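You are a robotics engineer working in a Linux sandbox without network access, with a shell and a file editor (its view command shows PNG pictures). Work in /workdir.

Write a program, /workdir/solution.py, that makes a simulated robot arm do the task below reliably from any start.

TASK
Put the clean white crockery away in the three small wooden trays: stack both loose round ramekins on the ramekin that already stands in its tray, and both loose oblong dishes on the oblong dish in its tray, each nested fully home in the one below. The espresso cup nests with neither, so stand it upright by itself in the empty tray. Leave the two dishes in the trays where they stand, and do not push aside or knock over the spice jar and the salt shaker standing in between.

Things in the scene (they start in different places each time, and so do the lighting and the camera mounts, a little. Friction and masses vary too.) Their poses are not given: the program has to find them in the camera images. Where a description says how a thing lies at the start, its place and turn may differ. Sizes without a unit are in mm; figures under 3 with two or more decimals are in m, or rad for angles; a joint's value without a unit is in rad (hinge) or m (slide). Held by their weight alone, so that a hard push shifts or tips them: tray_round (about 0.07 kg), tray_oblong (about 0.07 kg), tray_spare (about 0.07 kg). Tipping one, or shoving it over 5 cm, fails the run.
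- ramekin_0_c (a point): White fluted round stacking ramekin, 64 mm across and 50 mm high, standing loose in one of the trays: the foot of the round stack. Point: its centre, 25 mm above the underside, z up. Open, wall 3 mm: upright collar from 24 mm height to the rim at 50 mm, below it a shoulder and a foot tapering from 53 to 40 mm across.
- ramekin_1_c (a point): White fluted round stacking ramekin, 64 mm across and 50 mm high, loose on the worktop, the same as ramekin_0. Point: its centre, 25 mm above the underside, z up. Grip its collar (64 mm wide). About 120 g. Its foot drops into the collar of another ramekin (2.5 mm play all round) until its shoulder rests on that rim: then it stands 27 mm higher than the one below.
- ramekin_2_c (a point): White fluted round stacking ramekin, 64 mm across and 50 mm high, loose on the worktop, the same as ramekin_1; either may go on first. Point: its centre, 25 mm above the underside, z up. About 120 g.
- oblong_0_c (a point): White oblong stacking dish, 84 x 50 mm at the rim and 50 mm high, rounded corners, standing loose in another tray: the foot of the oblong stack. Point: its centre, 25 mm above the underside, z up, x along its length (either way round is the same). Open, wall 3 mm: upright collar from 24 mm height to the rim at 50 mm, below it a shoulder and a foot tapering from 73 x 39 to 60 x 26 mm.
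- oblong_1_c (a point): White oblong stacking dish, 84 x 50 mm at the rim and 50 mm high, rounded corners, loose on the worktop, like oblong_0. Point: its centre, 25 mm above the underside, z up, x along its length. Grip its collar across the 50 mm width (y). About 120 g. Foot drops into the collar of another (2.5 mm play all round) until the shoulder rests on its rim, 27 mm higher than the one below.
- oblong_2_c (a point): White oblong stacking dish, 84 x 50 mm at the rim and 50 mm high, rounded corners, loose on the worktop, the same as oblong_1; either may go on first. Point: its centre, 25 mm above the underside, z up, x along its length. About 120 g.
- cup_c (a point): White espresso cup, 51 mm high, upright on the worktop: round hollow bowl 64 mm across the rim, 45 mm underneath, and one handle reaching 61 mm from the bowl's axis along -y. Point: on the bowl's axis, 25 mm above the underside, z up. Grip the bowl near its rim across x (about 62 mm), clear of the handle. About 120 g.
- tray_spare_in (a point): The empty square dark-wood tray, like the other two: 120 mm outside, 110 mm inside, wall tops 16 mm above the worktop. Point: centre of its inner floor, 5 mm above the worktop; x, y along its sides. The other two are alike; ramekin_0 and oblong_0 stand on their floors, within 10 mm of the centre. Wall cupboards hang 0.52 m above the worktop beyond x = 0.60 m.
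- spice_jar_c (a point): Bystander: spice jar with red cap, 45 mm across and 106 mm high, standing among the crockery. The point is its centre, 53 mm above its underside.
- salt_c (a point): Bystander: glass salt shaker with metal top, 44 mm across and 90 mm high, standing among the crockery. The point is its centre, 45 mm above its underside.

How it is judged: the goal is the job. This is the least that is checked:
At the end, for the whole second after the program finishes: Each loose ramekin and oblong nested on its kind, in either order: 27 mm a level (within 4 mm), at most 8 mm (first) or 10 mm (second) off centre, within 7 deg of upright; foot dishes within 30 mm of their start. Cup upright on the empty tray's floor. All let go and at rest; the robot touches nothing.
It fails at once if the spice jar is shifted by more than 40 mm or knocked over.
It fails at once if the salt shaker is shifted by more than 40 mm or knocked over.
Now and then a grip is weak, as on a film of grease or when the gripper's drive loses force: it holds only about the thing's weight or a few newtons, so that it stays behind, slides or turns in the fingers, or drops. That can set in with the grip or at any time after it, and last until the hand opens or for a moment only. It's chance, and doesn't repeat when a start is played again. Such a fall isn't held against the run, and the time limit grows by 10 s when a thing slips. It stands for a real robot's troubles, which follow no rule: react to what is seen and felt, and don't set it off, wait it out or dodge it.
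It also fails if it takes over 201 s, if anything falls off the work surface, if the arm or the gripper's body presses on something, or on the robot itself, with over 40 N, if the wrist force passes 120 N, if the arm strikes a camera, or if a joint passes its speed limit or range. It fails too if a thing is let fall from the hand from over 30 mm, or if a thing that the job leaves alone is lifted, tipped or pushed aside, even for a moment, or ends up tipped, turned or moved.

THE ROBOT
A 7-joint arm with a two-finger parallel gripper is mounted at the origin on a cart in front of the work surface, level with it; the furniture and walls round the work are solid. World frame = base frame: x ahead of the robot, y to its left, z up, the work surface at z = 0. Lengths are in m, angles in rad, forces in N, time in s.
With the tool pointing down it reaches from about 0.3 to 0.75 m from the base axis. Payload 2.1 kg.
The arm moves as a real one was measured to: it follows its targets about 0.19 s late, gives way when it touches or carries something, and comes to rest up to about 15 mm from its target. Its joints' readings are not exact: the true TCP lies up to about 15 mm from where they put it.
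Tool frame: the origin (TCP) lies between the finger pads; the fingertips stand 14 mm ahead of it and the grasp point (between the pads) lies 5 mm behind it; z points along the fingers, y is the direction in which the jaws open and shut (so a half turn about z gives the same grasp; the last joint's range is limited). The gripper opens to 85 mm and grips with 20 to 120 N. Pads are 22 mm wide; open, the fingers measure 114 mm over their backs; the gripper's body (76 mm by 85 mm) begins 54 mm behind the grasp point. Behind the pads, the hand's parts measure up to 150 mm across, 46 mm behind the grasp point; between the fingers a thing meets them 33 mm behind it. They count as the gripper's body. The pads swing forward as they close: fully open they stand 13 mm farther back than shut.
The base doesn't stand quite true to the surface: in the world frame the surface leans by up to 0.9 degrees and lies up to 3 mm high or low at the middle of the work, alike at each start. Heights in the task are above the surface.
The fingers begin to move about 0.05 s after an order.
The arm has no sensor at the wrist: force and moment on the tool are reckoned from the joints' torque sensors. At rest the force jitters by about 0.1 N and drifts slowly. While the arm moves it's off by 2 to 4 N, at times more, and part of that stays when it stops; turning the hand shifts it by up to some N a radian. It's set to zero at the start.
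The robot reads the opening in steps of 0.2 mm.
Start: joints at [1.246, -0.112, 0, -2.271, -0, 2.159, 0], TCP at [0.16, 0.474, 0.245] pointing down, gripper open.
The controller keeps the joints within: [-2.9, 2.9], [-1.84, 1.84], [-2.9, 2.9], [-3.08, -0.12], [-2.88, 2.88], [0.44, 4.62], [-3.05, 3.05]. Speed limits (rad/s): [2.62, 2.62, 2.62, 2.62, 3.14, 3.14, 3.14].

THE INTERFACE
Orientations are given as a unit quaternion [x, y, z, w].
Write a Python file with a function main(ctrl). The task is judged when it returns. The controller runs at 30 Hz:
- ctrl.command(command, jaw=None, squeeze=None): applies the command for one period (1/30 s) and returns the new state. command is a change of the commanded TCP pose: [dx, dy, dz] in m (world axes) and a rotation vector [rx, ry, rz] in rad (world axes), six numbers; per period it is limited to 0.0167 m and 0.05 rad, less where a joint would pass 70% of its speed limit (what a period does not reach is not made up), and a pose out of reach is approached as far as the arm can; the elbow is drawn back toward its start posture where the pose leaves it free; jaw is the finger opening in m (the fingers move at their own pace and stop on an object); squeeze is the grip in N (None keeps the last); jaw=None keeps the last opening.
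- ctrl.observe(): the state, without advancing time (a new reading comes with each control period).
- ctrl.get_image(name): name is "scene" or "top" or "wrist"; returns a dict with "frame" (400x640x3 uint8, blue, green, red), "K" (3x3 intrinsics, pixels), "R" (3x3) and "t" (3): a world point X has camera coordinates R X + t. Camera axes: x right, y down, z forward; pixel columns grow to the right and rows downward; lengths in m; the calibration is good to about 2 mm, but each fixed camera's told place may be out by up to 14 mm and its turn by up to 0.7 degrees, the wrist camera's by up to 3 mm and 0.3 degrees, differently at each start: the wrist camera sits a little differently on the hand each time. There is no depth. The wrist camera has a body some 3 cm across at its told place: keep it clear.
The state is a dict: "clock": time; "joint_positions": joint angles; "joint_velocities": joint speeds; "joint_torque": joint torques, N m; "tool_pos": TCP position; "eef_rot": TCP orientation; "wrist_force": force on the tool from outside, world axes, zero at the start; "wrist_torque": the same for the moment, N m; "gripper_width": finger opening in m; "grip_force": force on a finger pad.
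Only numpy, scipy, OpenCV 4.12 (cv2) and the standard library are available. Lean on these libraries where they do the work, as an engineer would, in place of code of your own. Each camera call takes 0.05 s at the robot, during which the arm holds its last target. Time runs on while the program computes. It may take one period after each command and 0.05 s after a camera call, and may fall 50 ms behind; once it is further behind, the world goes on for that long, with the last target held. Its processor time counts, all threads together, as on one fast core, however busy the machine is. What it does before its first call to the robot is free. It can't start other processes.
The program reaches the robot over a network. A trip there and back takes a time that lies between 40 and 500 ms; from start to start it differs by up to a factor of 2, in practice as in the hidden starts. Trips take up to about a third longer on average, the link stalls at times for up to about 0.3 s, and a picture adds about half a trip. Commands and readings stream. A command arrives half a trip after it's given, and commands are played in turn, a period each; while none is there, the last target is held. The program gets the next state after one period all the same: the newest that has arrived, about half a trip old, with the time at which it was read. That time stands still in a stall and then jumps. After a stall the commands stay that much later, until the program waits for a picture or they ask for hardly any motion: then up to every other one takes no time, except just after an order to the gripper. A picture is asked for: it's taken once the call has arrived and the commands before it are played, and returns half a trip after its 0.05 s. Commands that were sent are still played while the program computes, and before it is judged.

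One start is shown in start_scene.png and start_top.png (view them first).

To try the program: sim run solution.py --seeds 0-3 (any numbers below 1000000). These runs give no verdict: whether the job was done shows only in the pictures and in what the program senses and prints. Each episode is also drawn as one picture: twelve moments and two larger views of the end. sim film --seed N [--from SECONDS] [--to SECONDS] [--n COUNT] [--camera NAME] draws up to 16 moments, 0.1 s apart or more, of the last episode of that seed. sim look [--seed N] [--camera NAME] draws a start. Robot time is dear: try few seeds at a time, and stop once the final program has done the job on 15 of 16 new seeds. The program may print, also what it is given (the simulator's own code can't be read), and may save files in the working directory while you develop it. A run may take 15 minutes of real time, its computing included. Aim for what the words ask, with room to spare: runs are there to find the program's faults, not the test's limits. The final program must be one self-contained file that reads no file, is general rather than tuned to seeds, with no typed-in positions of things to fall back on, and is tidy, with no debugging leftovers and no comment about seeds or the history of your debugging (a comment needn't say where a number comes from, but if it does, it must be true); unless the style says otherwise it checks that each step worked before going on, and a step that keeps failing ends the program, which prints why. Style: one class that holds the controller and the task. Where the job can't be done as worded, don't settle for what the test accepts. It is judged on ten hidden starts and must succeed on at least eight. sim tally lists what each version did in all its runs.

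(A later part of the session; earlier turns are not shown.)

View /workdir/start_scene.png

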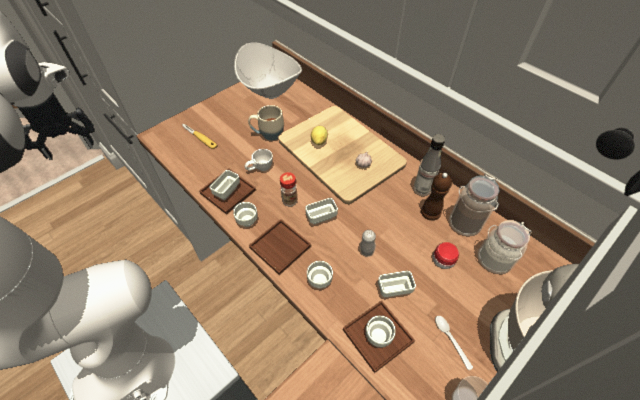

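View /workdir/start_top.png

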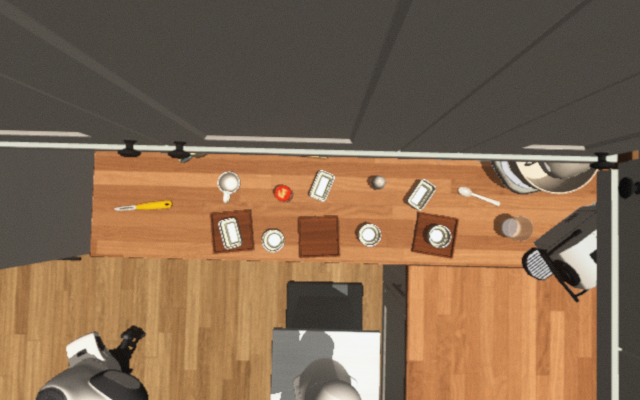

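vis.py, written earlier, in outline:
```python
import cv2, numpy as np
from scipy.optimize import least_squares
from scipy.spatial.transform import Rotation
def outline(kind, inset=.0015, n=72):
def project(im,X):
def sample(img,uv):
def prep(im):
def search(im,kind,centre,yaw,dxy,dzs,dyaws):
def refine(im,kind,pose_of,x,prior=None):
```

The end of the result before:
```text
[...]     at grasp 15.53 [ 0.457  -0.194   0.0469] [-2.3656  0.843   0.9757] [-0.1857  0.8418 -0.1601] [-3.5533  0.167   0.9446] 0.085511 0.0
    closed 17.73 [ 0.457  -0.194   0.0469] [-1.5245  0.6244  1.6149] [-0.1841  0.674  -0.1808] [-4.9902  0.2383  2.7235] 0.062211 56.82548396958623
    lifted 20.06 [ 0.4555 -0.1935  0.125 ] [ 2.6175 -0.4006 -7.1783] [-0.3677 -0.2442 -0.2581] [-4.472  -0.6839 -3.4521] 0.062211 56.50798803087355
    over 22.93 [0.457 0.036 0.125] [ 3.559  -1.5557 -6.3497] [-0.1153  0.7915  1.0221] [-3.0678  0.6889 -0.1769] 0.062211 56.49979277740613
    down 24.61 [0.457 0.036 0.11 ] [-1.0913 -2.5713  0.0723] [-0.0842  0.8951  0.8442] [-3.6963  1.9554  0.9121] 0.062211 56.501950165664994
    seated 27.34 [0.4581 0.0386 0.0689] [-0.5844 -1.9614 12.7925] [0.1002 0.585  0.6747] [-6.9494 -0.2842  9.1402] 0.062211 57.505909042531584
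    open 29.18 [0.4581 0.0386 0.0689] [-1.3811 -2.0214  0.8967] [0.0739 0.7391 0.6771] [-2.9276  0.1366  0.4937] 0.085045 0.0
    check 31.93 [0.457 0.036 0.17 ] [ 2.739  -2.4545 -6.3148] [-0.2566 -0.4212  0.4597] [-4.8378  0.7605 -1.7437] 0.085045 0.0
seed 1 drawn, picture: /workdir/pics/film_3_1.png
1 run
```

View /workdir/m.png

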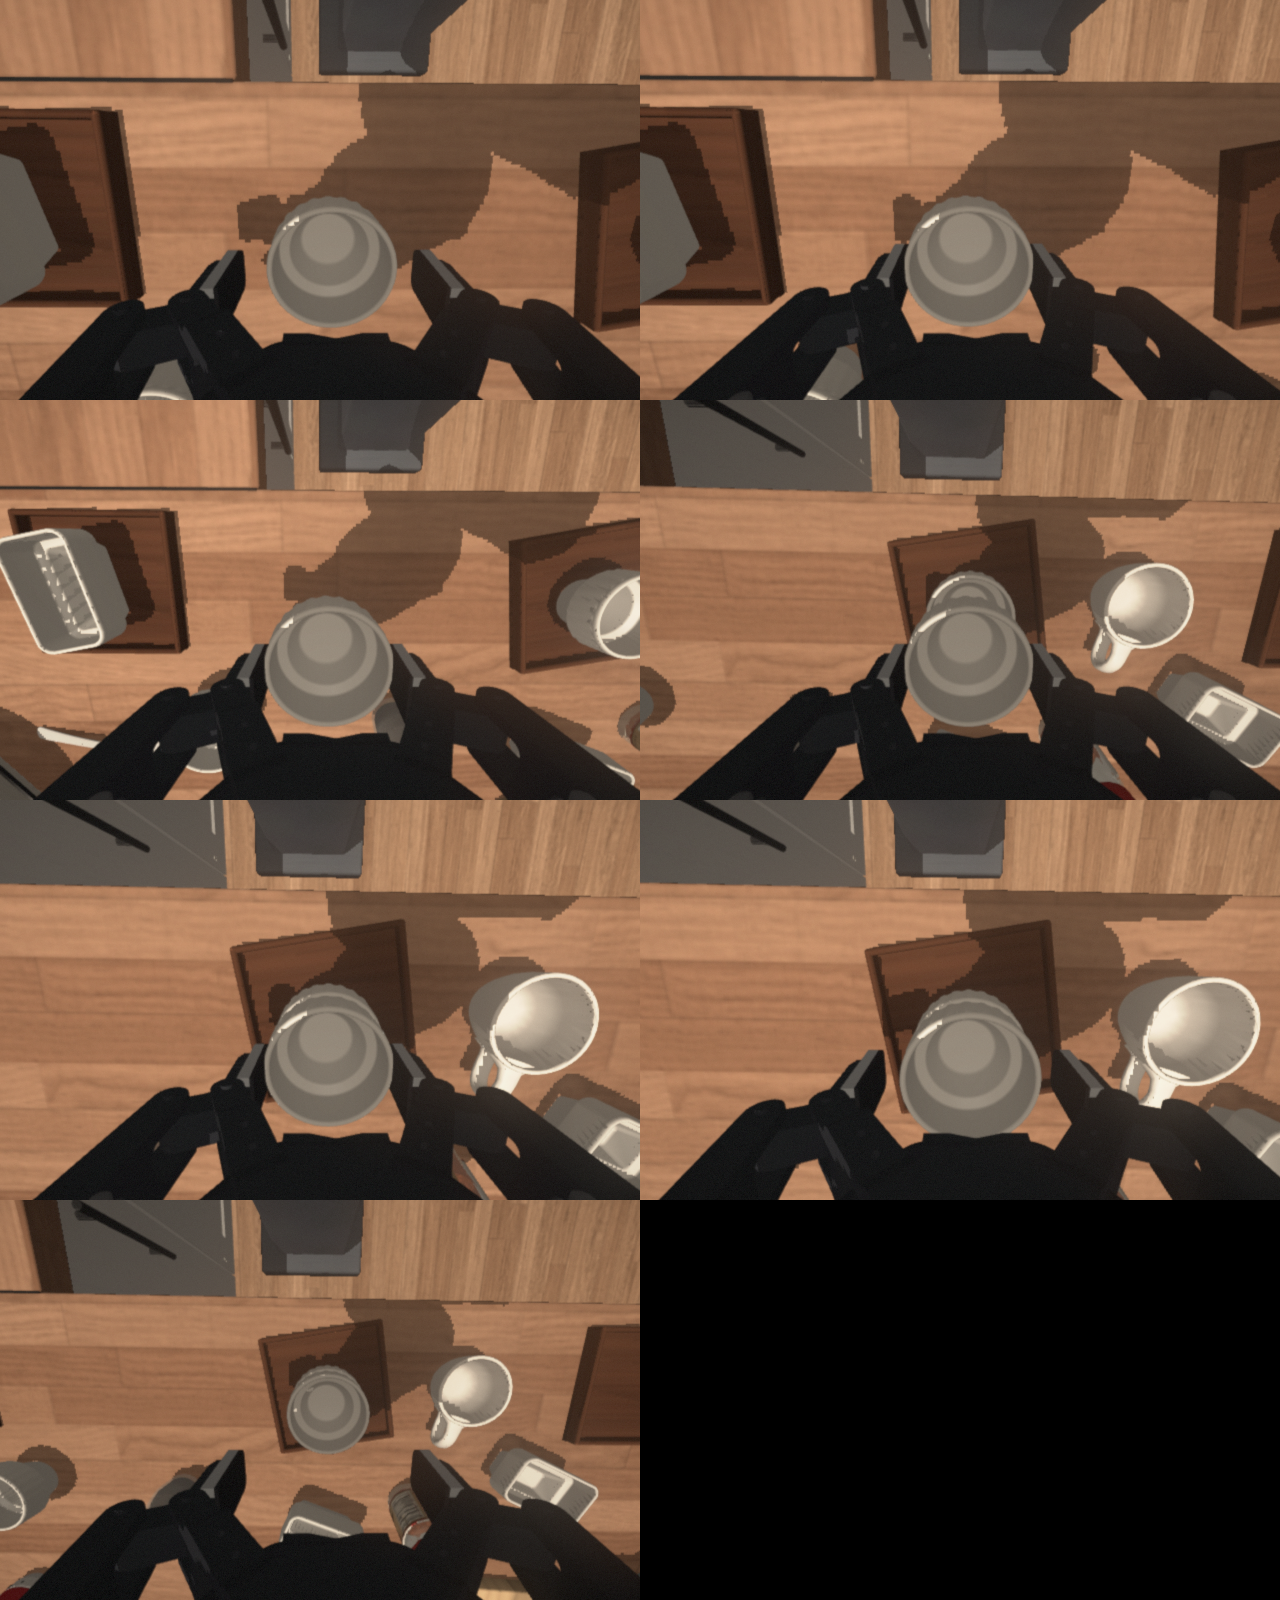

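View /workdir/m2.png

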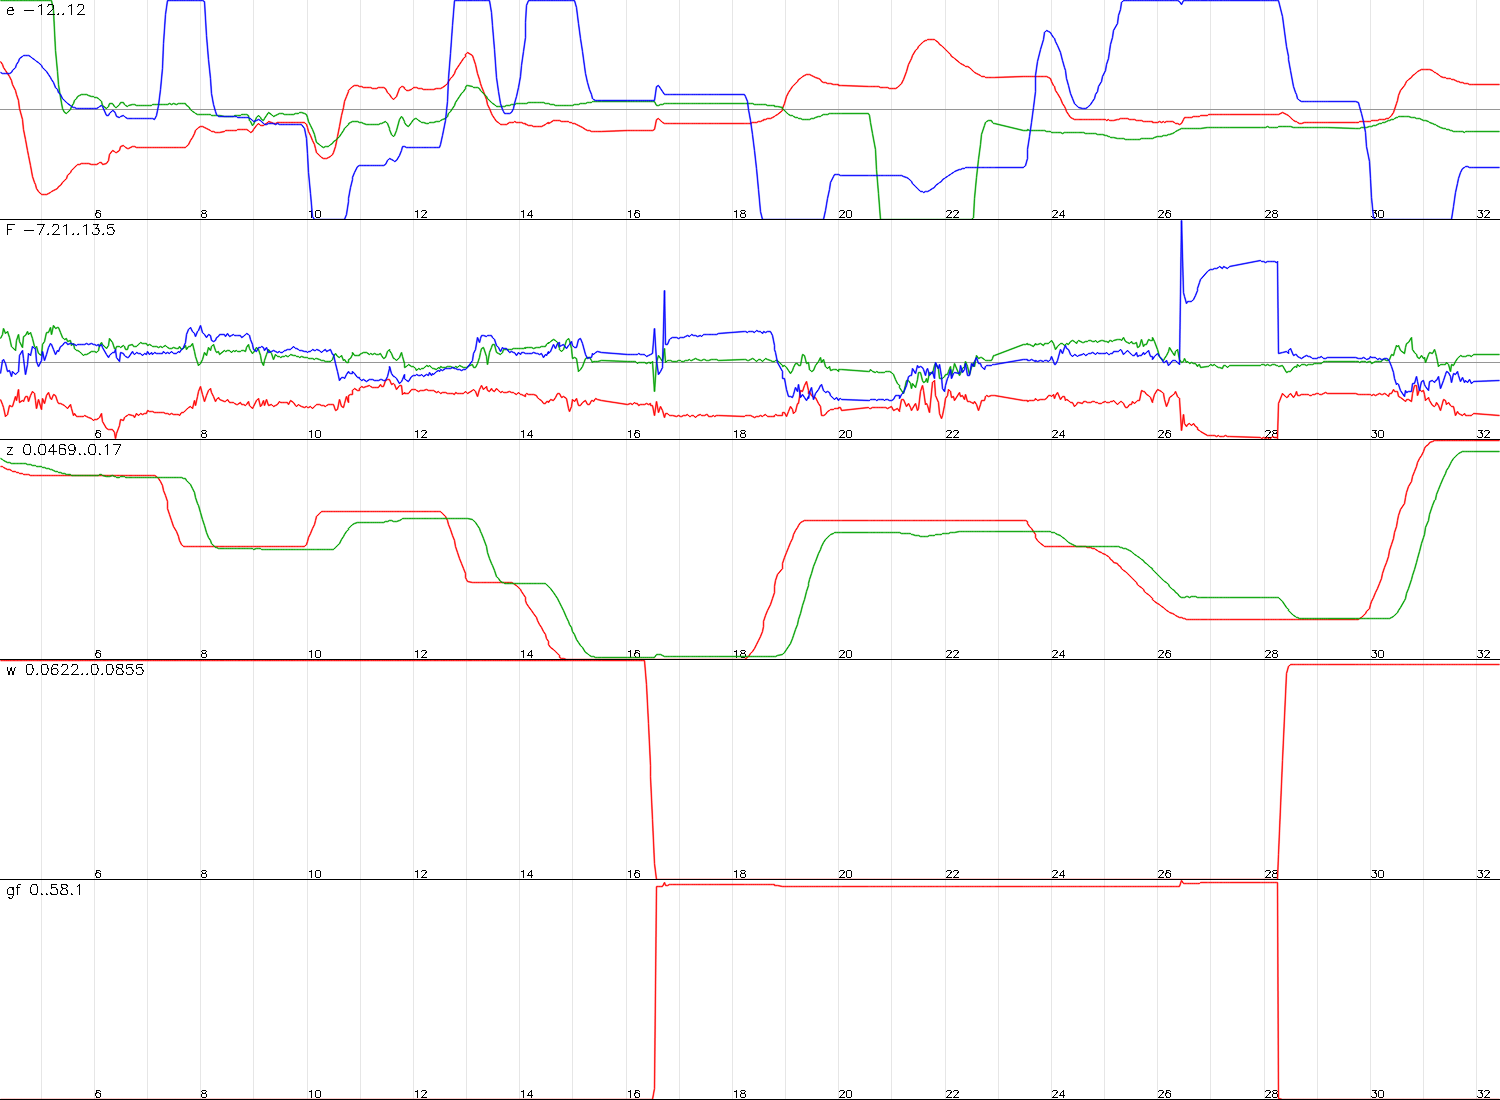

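```bash
cd /workdir; cat > a4.py <<'E'
import pickle,time
from vis import *
np.set_printoptions(precision=1,suppress=True)
log,ims=pickle.load(open('d/p2.pkl','rb'))
out=[]
for tag,im,s in ims:
    prep(im); c=s['tool_pos']+[0,0,.008] if tag!='check' else np.array([.457,.036,.087])
    v,p,y=search(im,'ramekin',c,0,.02,np.arange(-.02,.021,.004),[0])
    x,f,r=refine(im,'ramekin',lambda x:(x[:3],np.eye(3)),p)
    x2,f2,r2=refine(im,'ramekin',lambda x:(x[:3],Rotation.from_rotvec([x[3],x[4],0]).as_matrix()),np.r_[x,0,0])
    R=Rotation.from_quat(s['eef_rot']).as_matrix()
    print(tag,round(v,2),x*1e3,round(f,2),round(r,2),'tool',R.T@(x2[:3]-s['tool_pos'])*1e3,np.degrees(x2[3:]),round(f2,2),round(r2,2))
    o=cv2.resize(im['frame'][160:340,240:420],None,fx=3,fy=3)
    for h in im['hit']: cv2.circle(o,tuple(((h-[240,160]+.5)*3).astype(int)),1,(0,0,255),-1)
    out.append(np.vstack([o,cv2.resize(cv2.cvtColor((im['ridge'][160:340,240:420]*255).astype('u1'),8),None,fx=3,fy=3)]))
cv2.imwrite('m.png',np.hstack([out[i] for i in (2,3,6)]))
E
python3 a4.py
```

View /workdir/m.png

```text
at grasp 0.81 [ 456.4 -193.8   55.3] 0.72 0.53 tool [ 1.2  0.5 -6.9] [-1.1 -2.6] 0.81 0.47
closed 0.8 [ 456.9 -195.4   55.5] 0.69 0.63 tool [ 1.3  1.8 -5.6] [-1.4 -3.8] 0.76 0.48
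lifted 0.82 [ 459.3 -196.2  125.2] 0.62 0.65 tool [ 1.4  1.8 -5.5] [-1.4 -4.2] 0.79 0.48
over 0.85 [462.3  31.5 125.3] 0.71 0.57 tool [ 1.6  2.1 -5.7] [-0.7 -2.1] 0.79 0.52
seated 0.84 [459.3  34.6  88.2] 0.74 0.58 tool [ 1.6  1.9 -5.5] [-0.5 -3. ] 0.78 0.46
open 0.71 [458.2  34.9  88. ] 0.53 0.6 tool [  1.    1.5 -17.5] [-0.4 -4.1] 0.54 0.56
check 0.79 [461.4  33.5  86.9] 0.76 0.41 tool [ 1.1 -0.5 77. ] [-1.9 -0.6] 0.75 0.38
```

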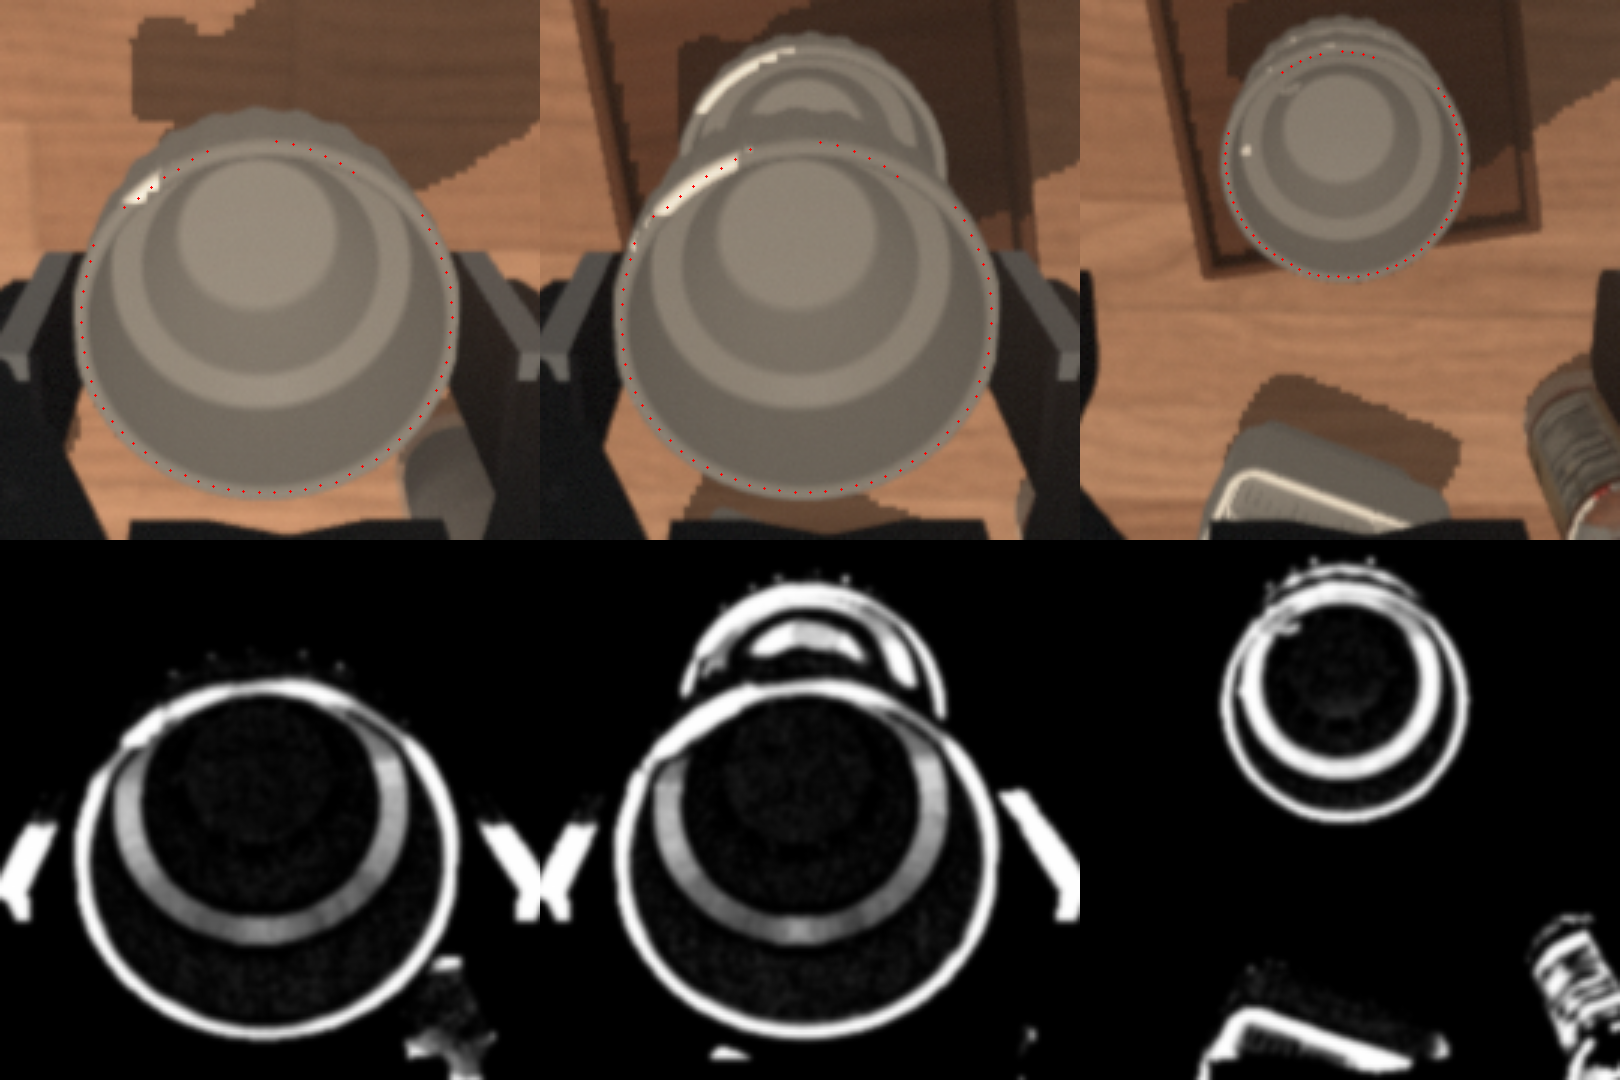

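```bash
cd /workdir; mkdir -p tops; for s in $(seq 10 33); do p=$(sim look --seed $s --camera top | awk '{print $2}'); cp $p tops/$s.png; done; for i in 1 2 3 4 5 6; do cp pics/look_$i.png tops/0$i.png; done
cat > solution.py <<'E'
"""Put the white crockery away: nest the ramekins and the oblong dishes, stand the cup in the empty tray.

The top camera gives a rough map. Every pose the hand acts on is measured again with the wrist
camera, by fitting the known outline of a rim, so that errors of the joints' readings and of the
camera's mount cancel between the piece in the hand and the stack it goes on.
"""
from collections import deque
from itertools import product
from types import SimpleNamespace

import cv2
import numpy as np
from scipy.optimize import least_squares
from scipy.spatial.transform import Rotation, Slerp

RATE = 30
UP = np.array([0.0, 0.0, 1.0])

# Outlines from above as rounded rectangles (half length, half width, corner radius), and heights.
OUTLINE = {"ramekin": (0.032, 0.032, 0.032), "oblong": (0.042, 0.025, 0.011), "cup": (0.032, 0.032, 0.032),
           "jar": (0.0225, 0.0225, 0.0225), "salt": (0.022, 0.022, 0.022), "tray": (0.06, 0.06, 0.002)}
HEIGHT = {"ramekin": 0.050, "oblong": 0.050, "cup": 0.051, "jar": 0.106, "salt": 0.090, "tray": 0.016}
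WALL = 0.003
NEST_STEP = 0.027
TRAY_FLOOR = 0.005
HANDLE_REACH = 0.061

# Grasps. The depth (TCP below the rim) keeps the fingertips clear of the rim of the dish below.
GRASP_DEPTH = {"ramekin": 0.010, "oblong": 0.008, "cup": 0.013}
OPENING = {"ramekin": 0.085, "oblong": 0.074, "cup": 0.085}
FULL_OPENING = 0.085
SQUEEZE = 50.0

TRAVEL_HEIGHT = 0.145   # TCP above the worktop: clears the jar, and the wrist clears the cupboards
LOOK_DISTANCE = 0.085   # TCP above a rim when measuring it
CARRY_MARGIN = 0.016
LIFT_SAG = 0.007        # the arm stays this far below its target after rising
TRAVEL_SPEED, CARRY_SPEED, TURN_SPEED = 0.42, 0.22, 1.3   # peak values
ATTEMPTS = 5

# The part of the worktop that is mapped, as a grid of world x and y.
MAP_STEP = 0.002
MAP_X, MAP_Y = np.meshgrid(np.arange(0.28, 0.72, MAP_STEP), np.arange(-0.56, 0.56, MAP_STEP), indexing="ij")


# ---------------------------------------------------------------- geometry

def turn(yaw):
    return Rotation.from_rotvec(yaw * UP)


def hand_down(yaw):
    """Tool pointing down with its x axis at the given heading."""
    return turn(yaw) * Rotation.from_rotvec([np.pi, 0, 0])


def heading(rot):
    x = rot.apply([1, 0, 0])
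    return np.arctan2(x[1], x[0])


def tilt(rot):
    return np.arccos(np.clip(rot.apply(UP)[2], -1, 1))


def wrap(angle, period=2 * np.pi):
    return (angle + period / 2) % period - period / 2


def smoothstep(u):
    u = np.clip(u, 0, 1)
    return u * u * (3 - 2 * u)


def box_distance(x, y, yaw, half_x, half_y, radius=0.0):
    """Signed distance of the points (x, y) from a rounded rectangle at the origin, turned by yaw."""
    u = np.abs(x * np.cos(yaw) + y * np.sin(yaw)) - half_x + radius
    v = np.abs(y * np.cos(yaw) - x * np.sin(yaw)) - half_y + radius
    return np.hypot(np.maximum(u, 0), np.maximum(v, 0)) + np.minimum(np.maximum(u, v), 0) - radius


def outline(kind, inset=0.0, count=72):
    """Evenly spaced points on a thing's outline, in its own frame, and their outward normals."""
    half_x, half_y, radius = OUTLINE[kind]
    angle = np.linspace(0, 2 * np.pi, 721) + 1e-6
    normals = np.c_[np.cos(angle), np.sin(angle), np.zeros_like(angle)]
    points = np.sign(normals) * [half_x - radius, half_y - radius, 0] + (radius - inset) * normals
    arc = np.r_[0, np.cumsum(np.linalg.norm(np.diff(points, axis=0), axis=1))]
    at = (np.arange(count) + 0.5) / count * arc[-1]
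    return [np.column_stack([np.interp(at, arc, column) for column in v.T]) for v in (points, normals)]


def footprint(thing):
    """World x, y of points round a thing, the cup's handle included."""
    points = outline(thing.kind, count=24)[0]
    if thing.kind == "cup":
        points = np.vstack([points, [[0.045, 0, 0], [HANDLE_REACH, -0.006, 0], [HANDLE_REACH, 0.006, 0]]])
    return (thing.pos + thing.rot.apply(points))[:, :2]


def hand_clearance(tcp, yaws, opening, obstacles):
    """Least sideways gap between the obstacles and the hand, pointing down, for each of the headings."""
    yaws = np.asarray(yaws)[:, None]
    gap = np.full(len(yaws), 1.0)
    for thing in obstacles:
        above_tcp = thing.pos[2] - tcp[2] + 0.005
        if above_tcp < -0.014:
            continue
        half_x = np.interp(above_tcp, [0.01, 0.025, 0.05, 0.059], [0.012, 0.02, 0.02, 0.04])
        half_y = np.interp(above_tcp, [0.02, 0.045], [0.0145 + opening / 2, 0.058 + opening / 5])
        x, y = (footprint(thing) - tcp[:2]).T
        gap = np.minimum(gap, box_distance(x, y, yaws, half_x, half_y).min(axis=1))
    return gap


# ---------------------------------------------------------------- vision

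def project(view, points):
    p = (points @ view["R"].T + view["t"]) @ view["K"].T
    return p[..., :2] / p[..., 2:]


def sample(view, image, points):
    """Values of an image at a two-dimensional array of world points."""
    return cv2.remap(image, project(view, points).astype(np.float32), None, cv2.INTER_LINEAR)


def plan_view(view, height):
    """The picture redrawn on the map grid, true for things at the given height, as BGR and as HSV."""
    bgr = sample(view, view["frame"], np.dstack([MAP_X, MAP_Y, np.full_like(MAP_X, height)]))
    return bgr, cv2.cvtColor(bgr, cv2.COLOR_BGR2HSV)


def shape_matches(mask, shape, yaws, depth=1.0):
    """How well a shape fills the mask and is bare round about: best score and heading for each map cell."""
    x, y = np.mgrid[-42:43, -42:43] * MAP_STEP
    scores = []
    for yaw in yaws:
        d = box_distance(x, y, yaw, *shape)
        inside, around = (d < 0) & (d > -depth), (d > 0.003) & (d < 0.010)
        scores.append(cv2.filter2D(mask.astype(np.float32), -1, inside / inside.sum() - around / around.sum()))
    return np.max(scores, axis=0), np.asarray(yaws)[np.argmax(scores, axis=0)]


def best_matches(kind, matches, count, least, allowed=True):
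    """The strongest separate peaks of a shape's score, as things in the top camera's frame."""
    score, yaw = matches[0] * allowed, matches[1]
    things = []
    for _ in range(count):
        cell = np.unravel_index(score.argmax(), score.shape)
        if score[cell] < least:
            raise RuntimeError(f"the top camera shows only {len(things)} of {count} things shaped like a {kind}")
        mapped = np.array([MAP_X[cell], MAP_Y[cell], HEIGHT[kind]])
        things.append(SimpleNamespace(kind=kind, mapped=mapped, pos=mapped, rot=turn(yaw[cell]), score=score[cell]))
        score = score * (map_distance(mapped) > 0.05)
    return things


def map_distance(point):
    return np.hypot(MAP_X - point[0], MAP_Y - point[1])


def find_handle(view, centre):
    """Strength and heading of the best narrow white spur on a round rim."""
    angle, radius = np.meshgrid(np.radians(np.arange(0, 360, 3)), np.linspace(0.038, 0.054, 9), indexing="ij")
    rays = centre + np.dstack([radius * np.cos(angle), radius * np.sin(angle), np.full_like(radius, -0.008)])
    white = sample(view, view["white"], rays).mean(axis=1)
    spur = white - np.maximum(np.roll(white, 8), np.roll(white, -8))
    spur = np.mean([np.roll(spur, shift) for shift in range(-2, 3)], axis=0)
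    return spur.max(), angle[spur.argmax(), 0]


def add_white(view, pale):
    """Add a mask of what may be crockery: less saturated than the wood, and not black."""
    hsv = cv2.cvtColor(view["frame"], cv2.COLOR_BGR2HSV)
    view["white"] = ((hsv[..., 1] < pale) & (hsv[..., 2] > 55)).astype(np.float32)


def white_plan(view, height):
    return sample(view, view["white"], np.dstack([MAP_X, MAP_Y, np.full_like(MAP_X, height)]))


def map_worktop(view):
    """Find the trays, the crockery and the bystanders in the top camera's picture."""
    bgr, hsv = plan_view(view, HEIGHT["tray"])
    worktop = (np.abs(MAP_X - 0.48) < 0.1) & (np.abs(MAP_Y) < 0.4)
    pale = 0.62 * np.median(hsv[..., 1][worktop])
    add_white(view, pale)
    dark_wood = (bgr[..., 1] < 0.66 * np.median(bgr[..., 1][worktop])) & (hsv[..., 1] > pale)
    trays = best_matches("tray", shape_matches(dark_wood, OUTLINE["tray"], np.radians(np.arange(-45, 45, 5)), 0.014),
                         3, 0.4)
    span = [tray.pos[1] for tray in trays]
    near_trays = (MAP_Y > min(span) - 0.1) & (MAP_Y < max(span) + 0.1)

    white = white_plan(view, HEIGHT["ramekin"])
    oblongs = best_matches("oblong", shape_matches(white, OUTLINE["oblong"], np.radians(np.arange(-90, 90, 5))),
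                           3, 0.6, near_trays)
    free = near_trays & np.all([map_distance(t.pos) > 0.04 for t in oblongs], axis=0)
    rounds = best_matches("ramekin", shape_matches(white, OUTLINE["ramekin"], [0.0]), 4, 0.6, free)
    cup = max(rounds, key=lambda t: find_handle(view, t.pos)[0])
    cup.kind, cup.rot = "cup", turn(find_handle(view, cup.pos)[1])

    free = (MAP_Y > min(span)) & (MAP_Y < max(span))
    free &= np.all([map_distance(t.pos) > 0.05 for t in oblongs + rounds], axis=0)
    hsv = plan_view(view, HEIGHT["jar"])[1]
    red = (np.abs(wrap(hsv[..., 0].astype(float), 180)) < 7) & (hsv[..., 1] > 170) & (hsv[..., 2] > 90)
    jar = best_matches("jar", shape_matches(red, OUTLINE["jar"], [0.0], 0.008), 1, 0.3, free)
    salt = best_matches("salt", shape_matches(white_plan(view, 0.06), (0.02,) * 3, [0.0]), 1, 0.3, free)
    return trays, oblongs + rounds, jar + salt, pale
E
cat > a5.py <<'E'
import pickle,glob,time
from solution import *
base=pickle.load(open(glob.glob('d/p0*')[0],'rb'))['top']
out=[];allp=[]
for f in sorted(glob.glob('tops/*.png')):
    v=dict(base,frame=cv2.imread(f)); t0=time.process_time()
    try: tr,cr,by,pale=map_worktop(v)
    except RuntimeError as e: print(f,e); continue
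    print(f,round(time.process_time()-t0,2),int(pale),' '.join('%s%.2f'%(t.kind[0],t.score) for t in tr+cr+by),[round(float(find_handle(v,t.pos)[0]),2) for t in cr[3:]])
    o=plan_view(v,.05)[0].copy()
    for t in tr+cr+by:
        p=(footprint(t)-[.28,-.56])/MAP_STEP
        for a in p: cv2.circle(o,(int(round(a[1])),int(round(a[0]))),1,{'ramekin':(255,0,0),'cup':(255,0,255),'oblong':(0,160,0)}.get(t.kind,(255,255,0)),-1)
    out.append(o[20:195,20:-20][::-1,::-1])
while len(out)%3: out.append(out[0]*0)
cv2.imwrite('m.png',np.vstack([np.hstack(out[i:i+3]) for i in range(0,len(out),3)]))
E
python3 a5.py
```

View /workdir/m.png

```text
tops/01.png 0.72 99 t1.00 t0.96 t0.95 o0.98 o0.97 o0.93 r0.99 r0.98 r0.98 c0.91 j0.86 s0.90 [0.0, 0.0, 0.02, 0.97]
tops/02.png 0.7 94 t0.94 t0.91 t0.89 o0.99 o0.98 o0.98 r0.99 r0.98 r0.98 c0.92 j0.78 s0.90 [0.0, 0.03, 0.0, 0.97]
tops/03.png 0.69 91 t0.96 t0.94 t0.89 o0.98 o0.98 o0.96 r0.99 r0.99 r0.99 c0.88 j0.88 s0.93 [0.0, 0.0, 0.0, 0.78]
tops/04.png 0.7 92 t1.00 t0.96 t0.95 o0.99 o0.98 o0.98 r0.99 r0.99 r0.94 c0.92 j0.81 s0.94 [0.0, 0.01, 0.01, 1.0]
tops/05.png 0.71 97 t0.92 t0.92 t0.88 o0.98 o0.97 o0.97 r0.99 r0.98 r0.98 c0.91 j0.76 s0.89 [0.0, 0.01, 0.0, 0.95]
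tops/06.png 0.7 90 t0.87 t0.87 t0.86 o0.98 o0.98 o0.97 r0.99 r0.98 r0.98 c0.92 j0.81 s0.87 [0.03, 0.0, 0.0, 0.97]
tops/10.png 0.69 94 t0.94 t0.91 t0.87 o0.98 o0.98 o0.97 r0.99 r0.99 r0.98 c0.90 j0.83 s0.91 [0.0, 0.0, 0.04, 0.99]
tops/11.png 0.68 94 t0.91 t0.86 t0.86 o0.97 o0.96 o0.90 r0.99 r0.99 r0.95 c0.92 j0.87 s0.91 [0.0, 0.01, 0.02, 0.98]
tops/12.png 0.68 90 t0.95 t0.88 t0.87 o0.98 o0.98 o0.98 r0.99 r0.99 r0.97 c0.91 j0.81 s0.92 [0.0, 0.0, 0.02, 0.98]
tops/13.png 0.69 90 t0.96 t0.93 t0.83 o0.98 o0.97 o0.97 r0.99 r0.99 r0.97 c0.91 j0.85 s0.95 [0.0, 0.0, 0.01, 0.99]
tops/14.png 0.69 96 t0.99 t0.99 t0.89 o0.99 o0.97 o0.91 r0.98 r0.98 r0.97 c0.92 j0.94 s0.96 [0.0, 0.01, 0.0, 0.99]
tops/15.png 0.7 91 t0.97 t0.96 t0.92 o0.98 o0.98 o0.97 r0.99 r0.98 r0.98 c0.92 j0.75 s0.88 [0.0, 0.01, 0.03, 0.98]
tops/16.png 0.7 93 t0.98 t0.97 t0.86 o0.99 o0.98 o0.93 r0.99 r0.99 r0.98 c0.91 j0.81 s0.91 [0.0, 0.0, 0.01, 0.98]
tops/17.png 0.69 102 t0.96 t0.96 t0.87 o0.98 o0.97 o0.96 r0.99 r0.99 r0.96 c0.91 j0.85 s0.85 [0.0, 0.01, 0.01, 0.98]
tops/18.png 0.69 97 t0.92 t0.92 t0.88 o0.97 o0.97 o0.96 r0.98 r0.98 r0.96 c0.91 j0.81 s0.94 [0.0, 0.0, 0.06, 1.0]
tops/19.png 0.7 94 t0.97 t0.92 t0.87 o0.98 o0.97 o0.97 r0.99 r0.99 r0.98 c0.91 j0.80 s0.91 [0.0, 0.0, 0.0, 0.99]
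tops/20.png 0.7 92 t0.83 t0.78 t0.77 o0.98 o0.98 o0.97 r0.98 r0.98 r0.94 c0.90 j0.91 s0.85 [0.0, 0.02, 0.07, 0.99]
tops/21.png 0.71 88 t0.92 t0.91 t0.83 o0.98 o0.97 o0.97 r0.99 r0.99 r0.98 c0.91 j0.83 s0.89 [0.0, 0.0, 0.02, 1.0]
tops/22.png 0.71 95 t0.91 t0.89 t0.89 o0.98 o0.97 o0.97 r0.99 r0.99 r0.98 c0.91 j0.79 s0.91 [0.02, 0.0, 0.02, 0.96]
tops/23.png 0.73 101 t0.83 t0.77 t0.63 o0.99 o0.98 o0.97 r0.99 r0.98 r0.98 c0.93 j0.87 s0.96 [0.0, 0.0, 0.02, 0.98]
tops/24.png the top camera shows only 3 of 4 things shaped like a ramekin
tops/25.png 0.72 93 t0.88 t0.88 t0.81 o0.99 o0.98 o0.97 r0.99 r0.98 r0.98 c0.92 j0.78 s0.95 [0.0, 0.01, 0.0, 0.98]
tops/26.png 0.69 88 t0.96 t0.95 t0.91 o0.98 o0.98 o0.97 r0.99 r0.99 r0.94 c0.92 j0.87 s0.93 [0.0, 0.0, 0.61, 0.97]
tops/27.png 0.57 94 t0.95 t0.94 t0.86 o0.98 o0.97 o0.96 r0.99 r0.99 r0.98 c0.91 j0.87 s0.85 [0.0, 0.0, 0.01, 0.95]
tops/28.png 0.55 87 t1.00 t0.96 t0.94 o0.98 o0.97 o0.95 r0.99 r0.99 r0.98 c0.92 j0.89 s0.95 [0.0, 0.0, 0.01, 0.99]
tops/29.png 0.52 96 t0.98 t0.97 t0.96 o0.98 o0.98 o0.96 r0.98 r0.98 r0.98 c0.91 j0.87 s0.89 [0.0, 0.01, 0.15, 0.99]
tops/30.png 0.53 89 t0.93 t0.89 t0.89 o0.98 o0.98 o0.96 r0.99 r0.99 r0.97 c0.90 j0.87 s0.87 [0.1, 0.0, 0.02, 0.99]
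tops/31.png 0.54 94 t0.95 t0.94 t0.92 o0.99 o0.98 o0.97 r0.99 r0.99 r0.98 c0.91 j0.80 s0.88 [0.01, 0.0, 0.0, 0.98]
tops/32.png 0.52 87 t0.96 t0.94 t0.88 o0.98 o0.98 o0.97 r0.99 r0.99 r0.99 c0.92 j0.82 s0.90 [0.0, 0.0, 0.02, 0.99]
tops/33.png 0.56 86 t0.93 t0.88 t0.85 o0.98 o0.98 o0.97 r0.99 r0.99 r0.93 c0.92 j0.88 s0.96 [0.0, 0.0, 0.04, 1.0]
```

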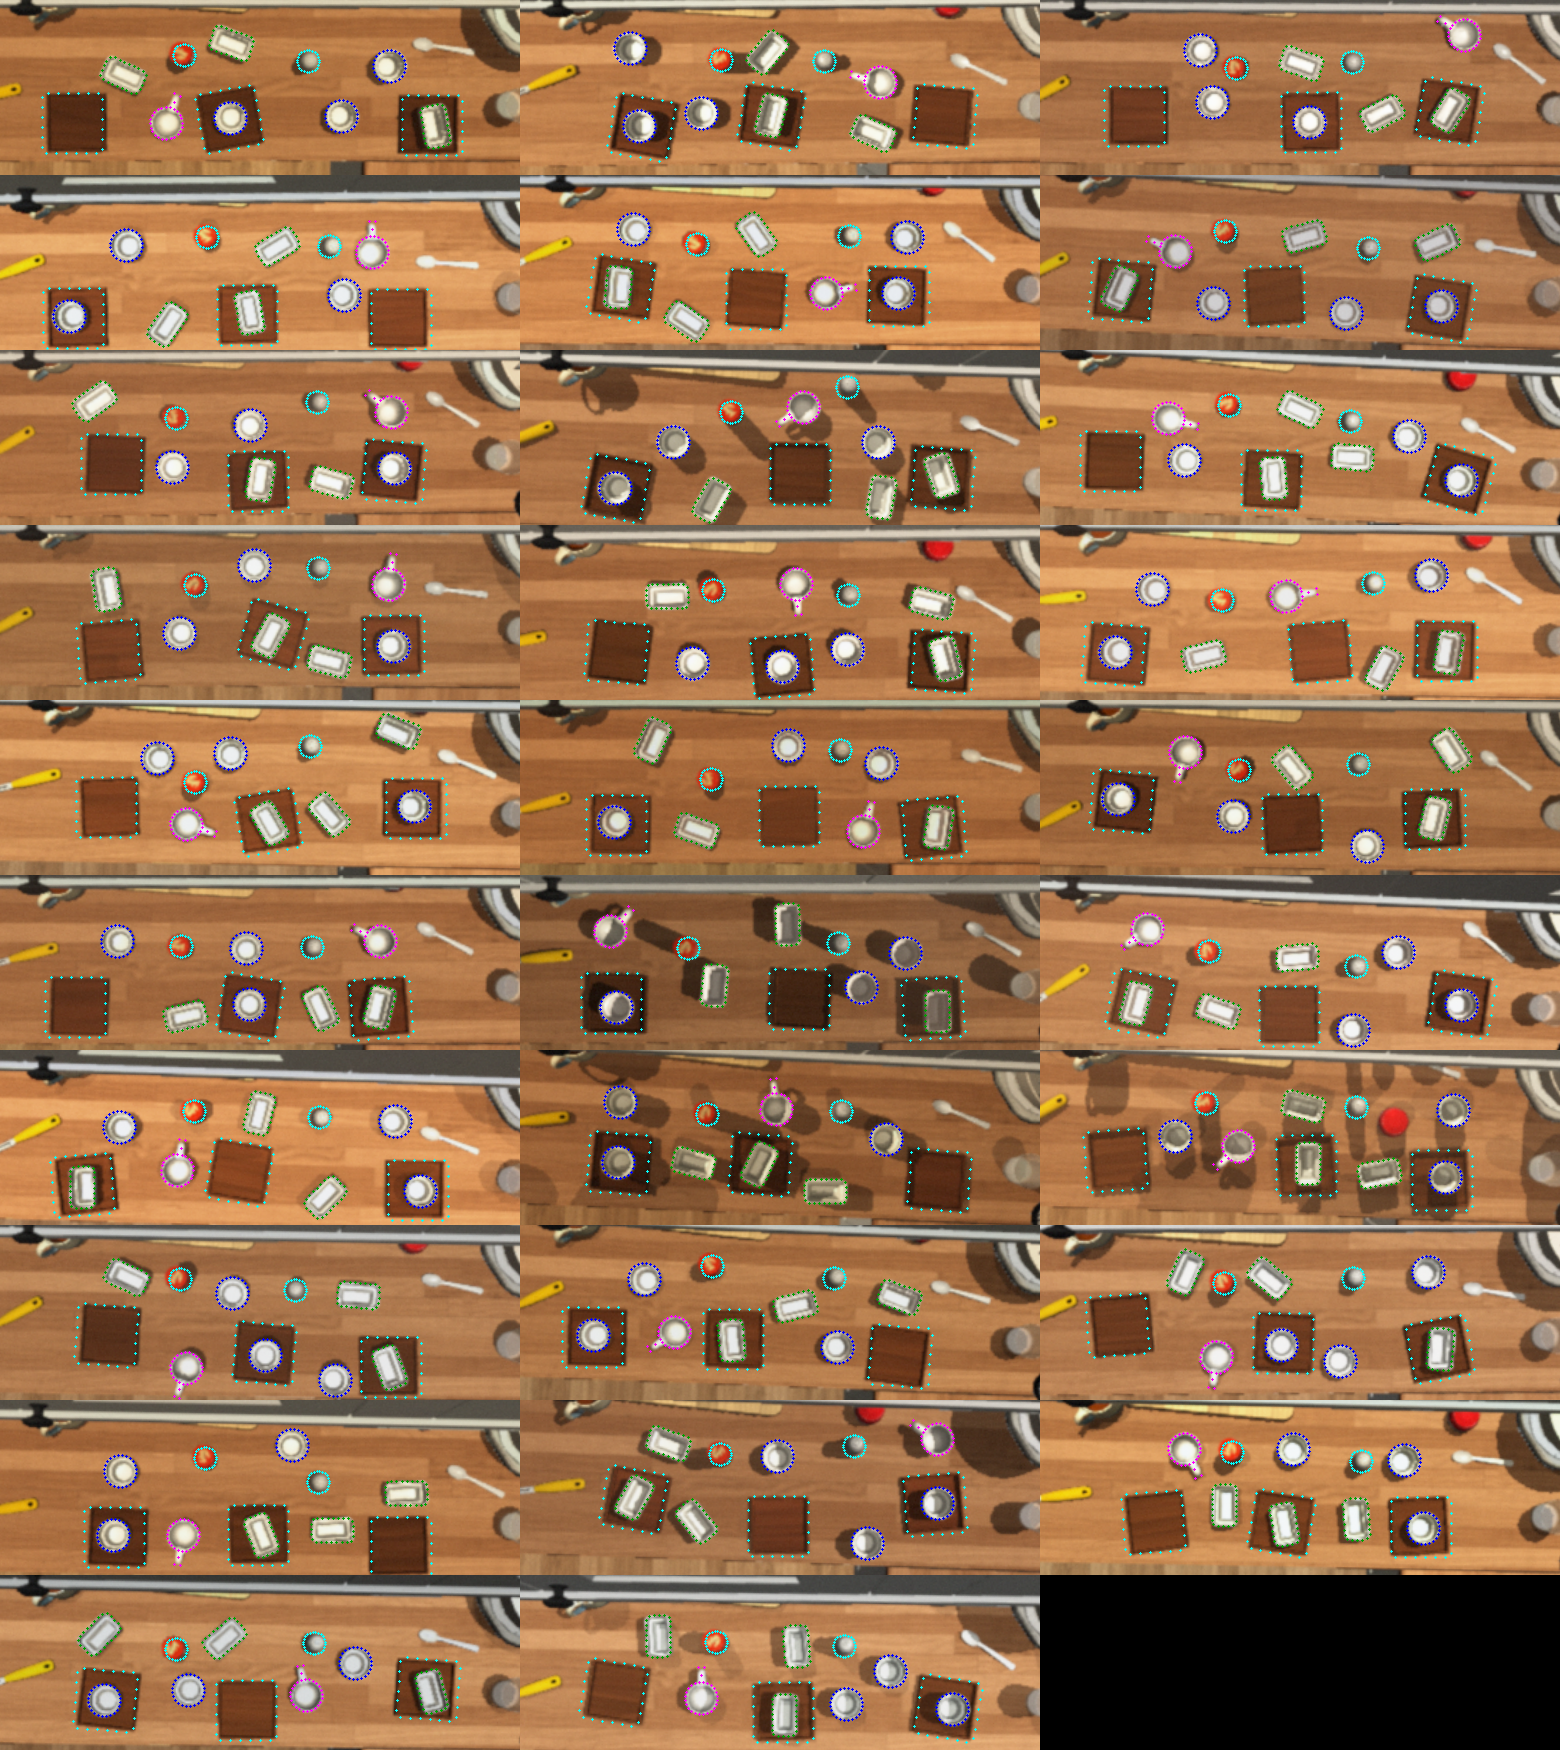

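```bash
cd /workdir; a=$(sim look --seed 23 --camera scene| awk '{print $2}'); b=$(sim look --seed 24 --camera scene| awk '{print $2}'); python3 -c "
import cv2,numpy as np
z=lambda f:cv2.resize(cv2.imread(f)[115:285,160:480],None,fx=2.5,fy=2.5,interpolation=cv2.INTER_CUBIC)
y=lambda f:cv2.resize(cv2.imread(f)[90:390,140:540],None,fx=2,fy=2,interpolation=cv2.INTER_CUBIC)
cv2.imwrite('m.png',np.vstack([np.hstack([z('tops/23.png'),z('tops/24.png')]),np.hstack([y('$a'),y('$b')])]))"
```

View /workdir/m.png

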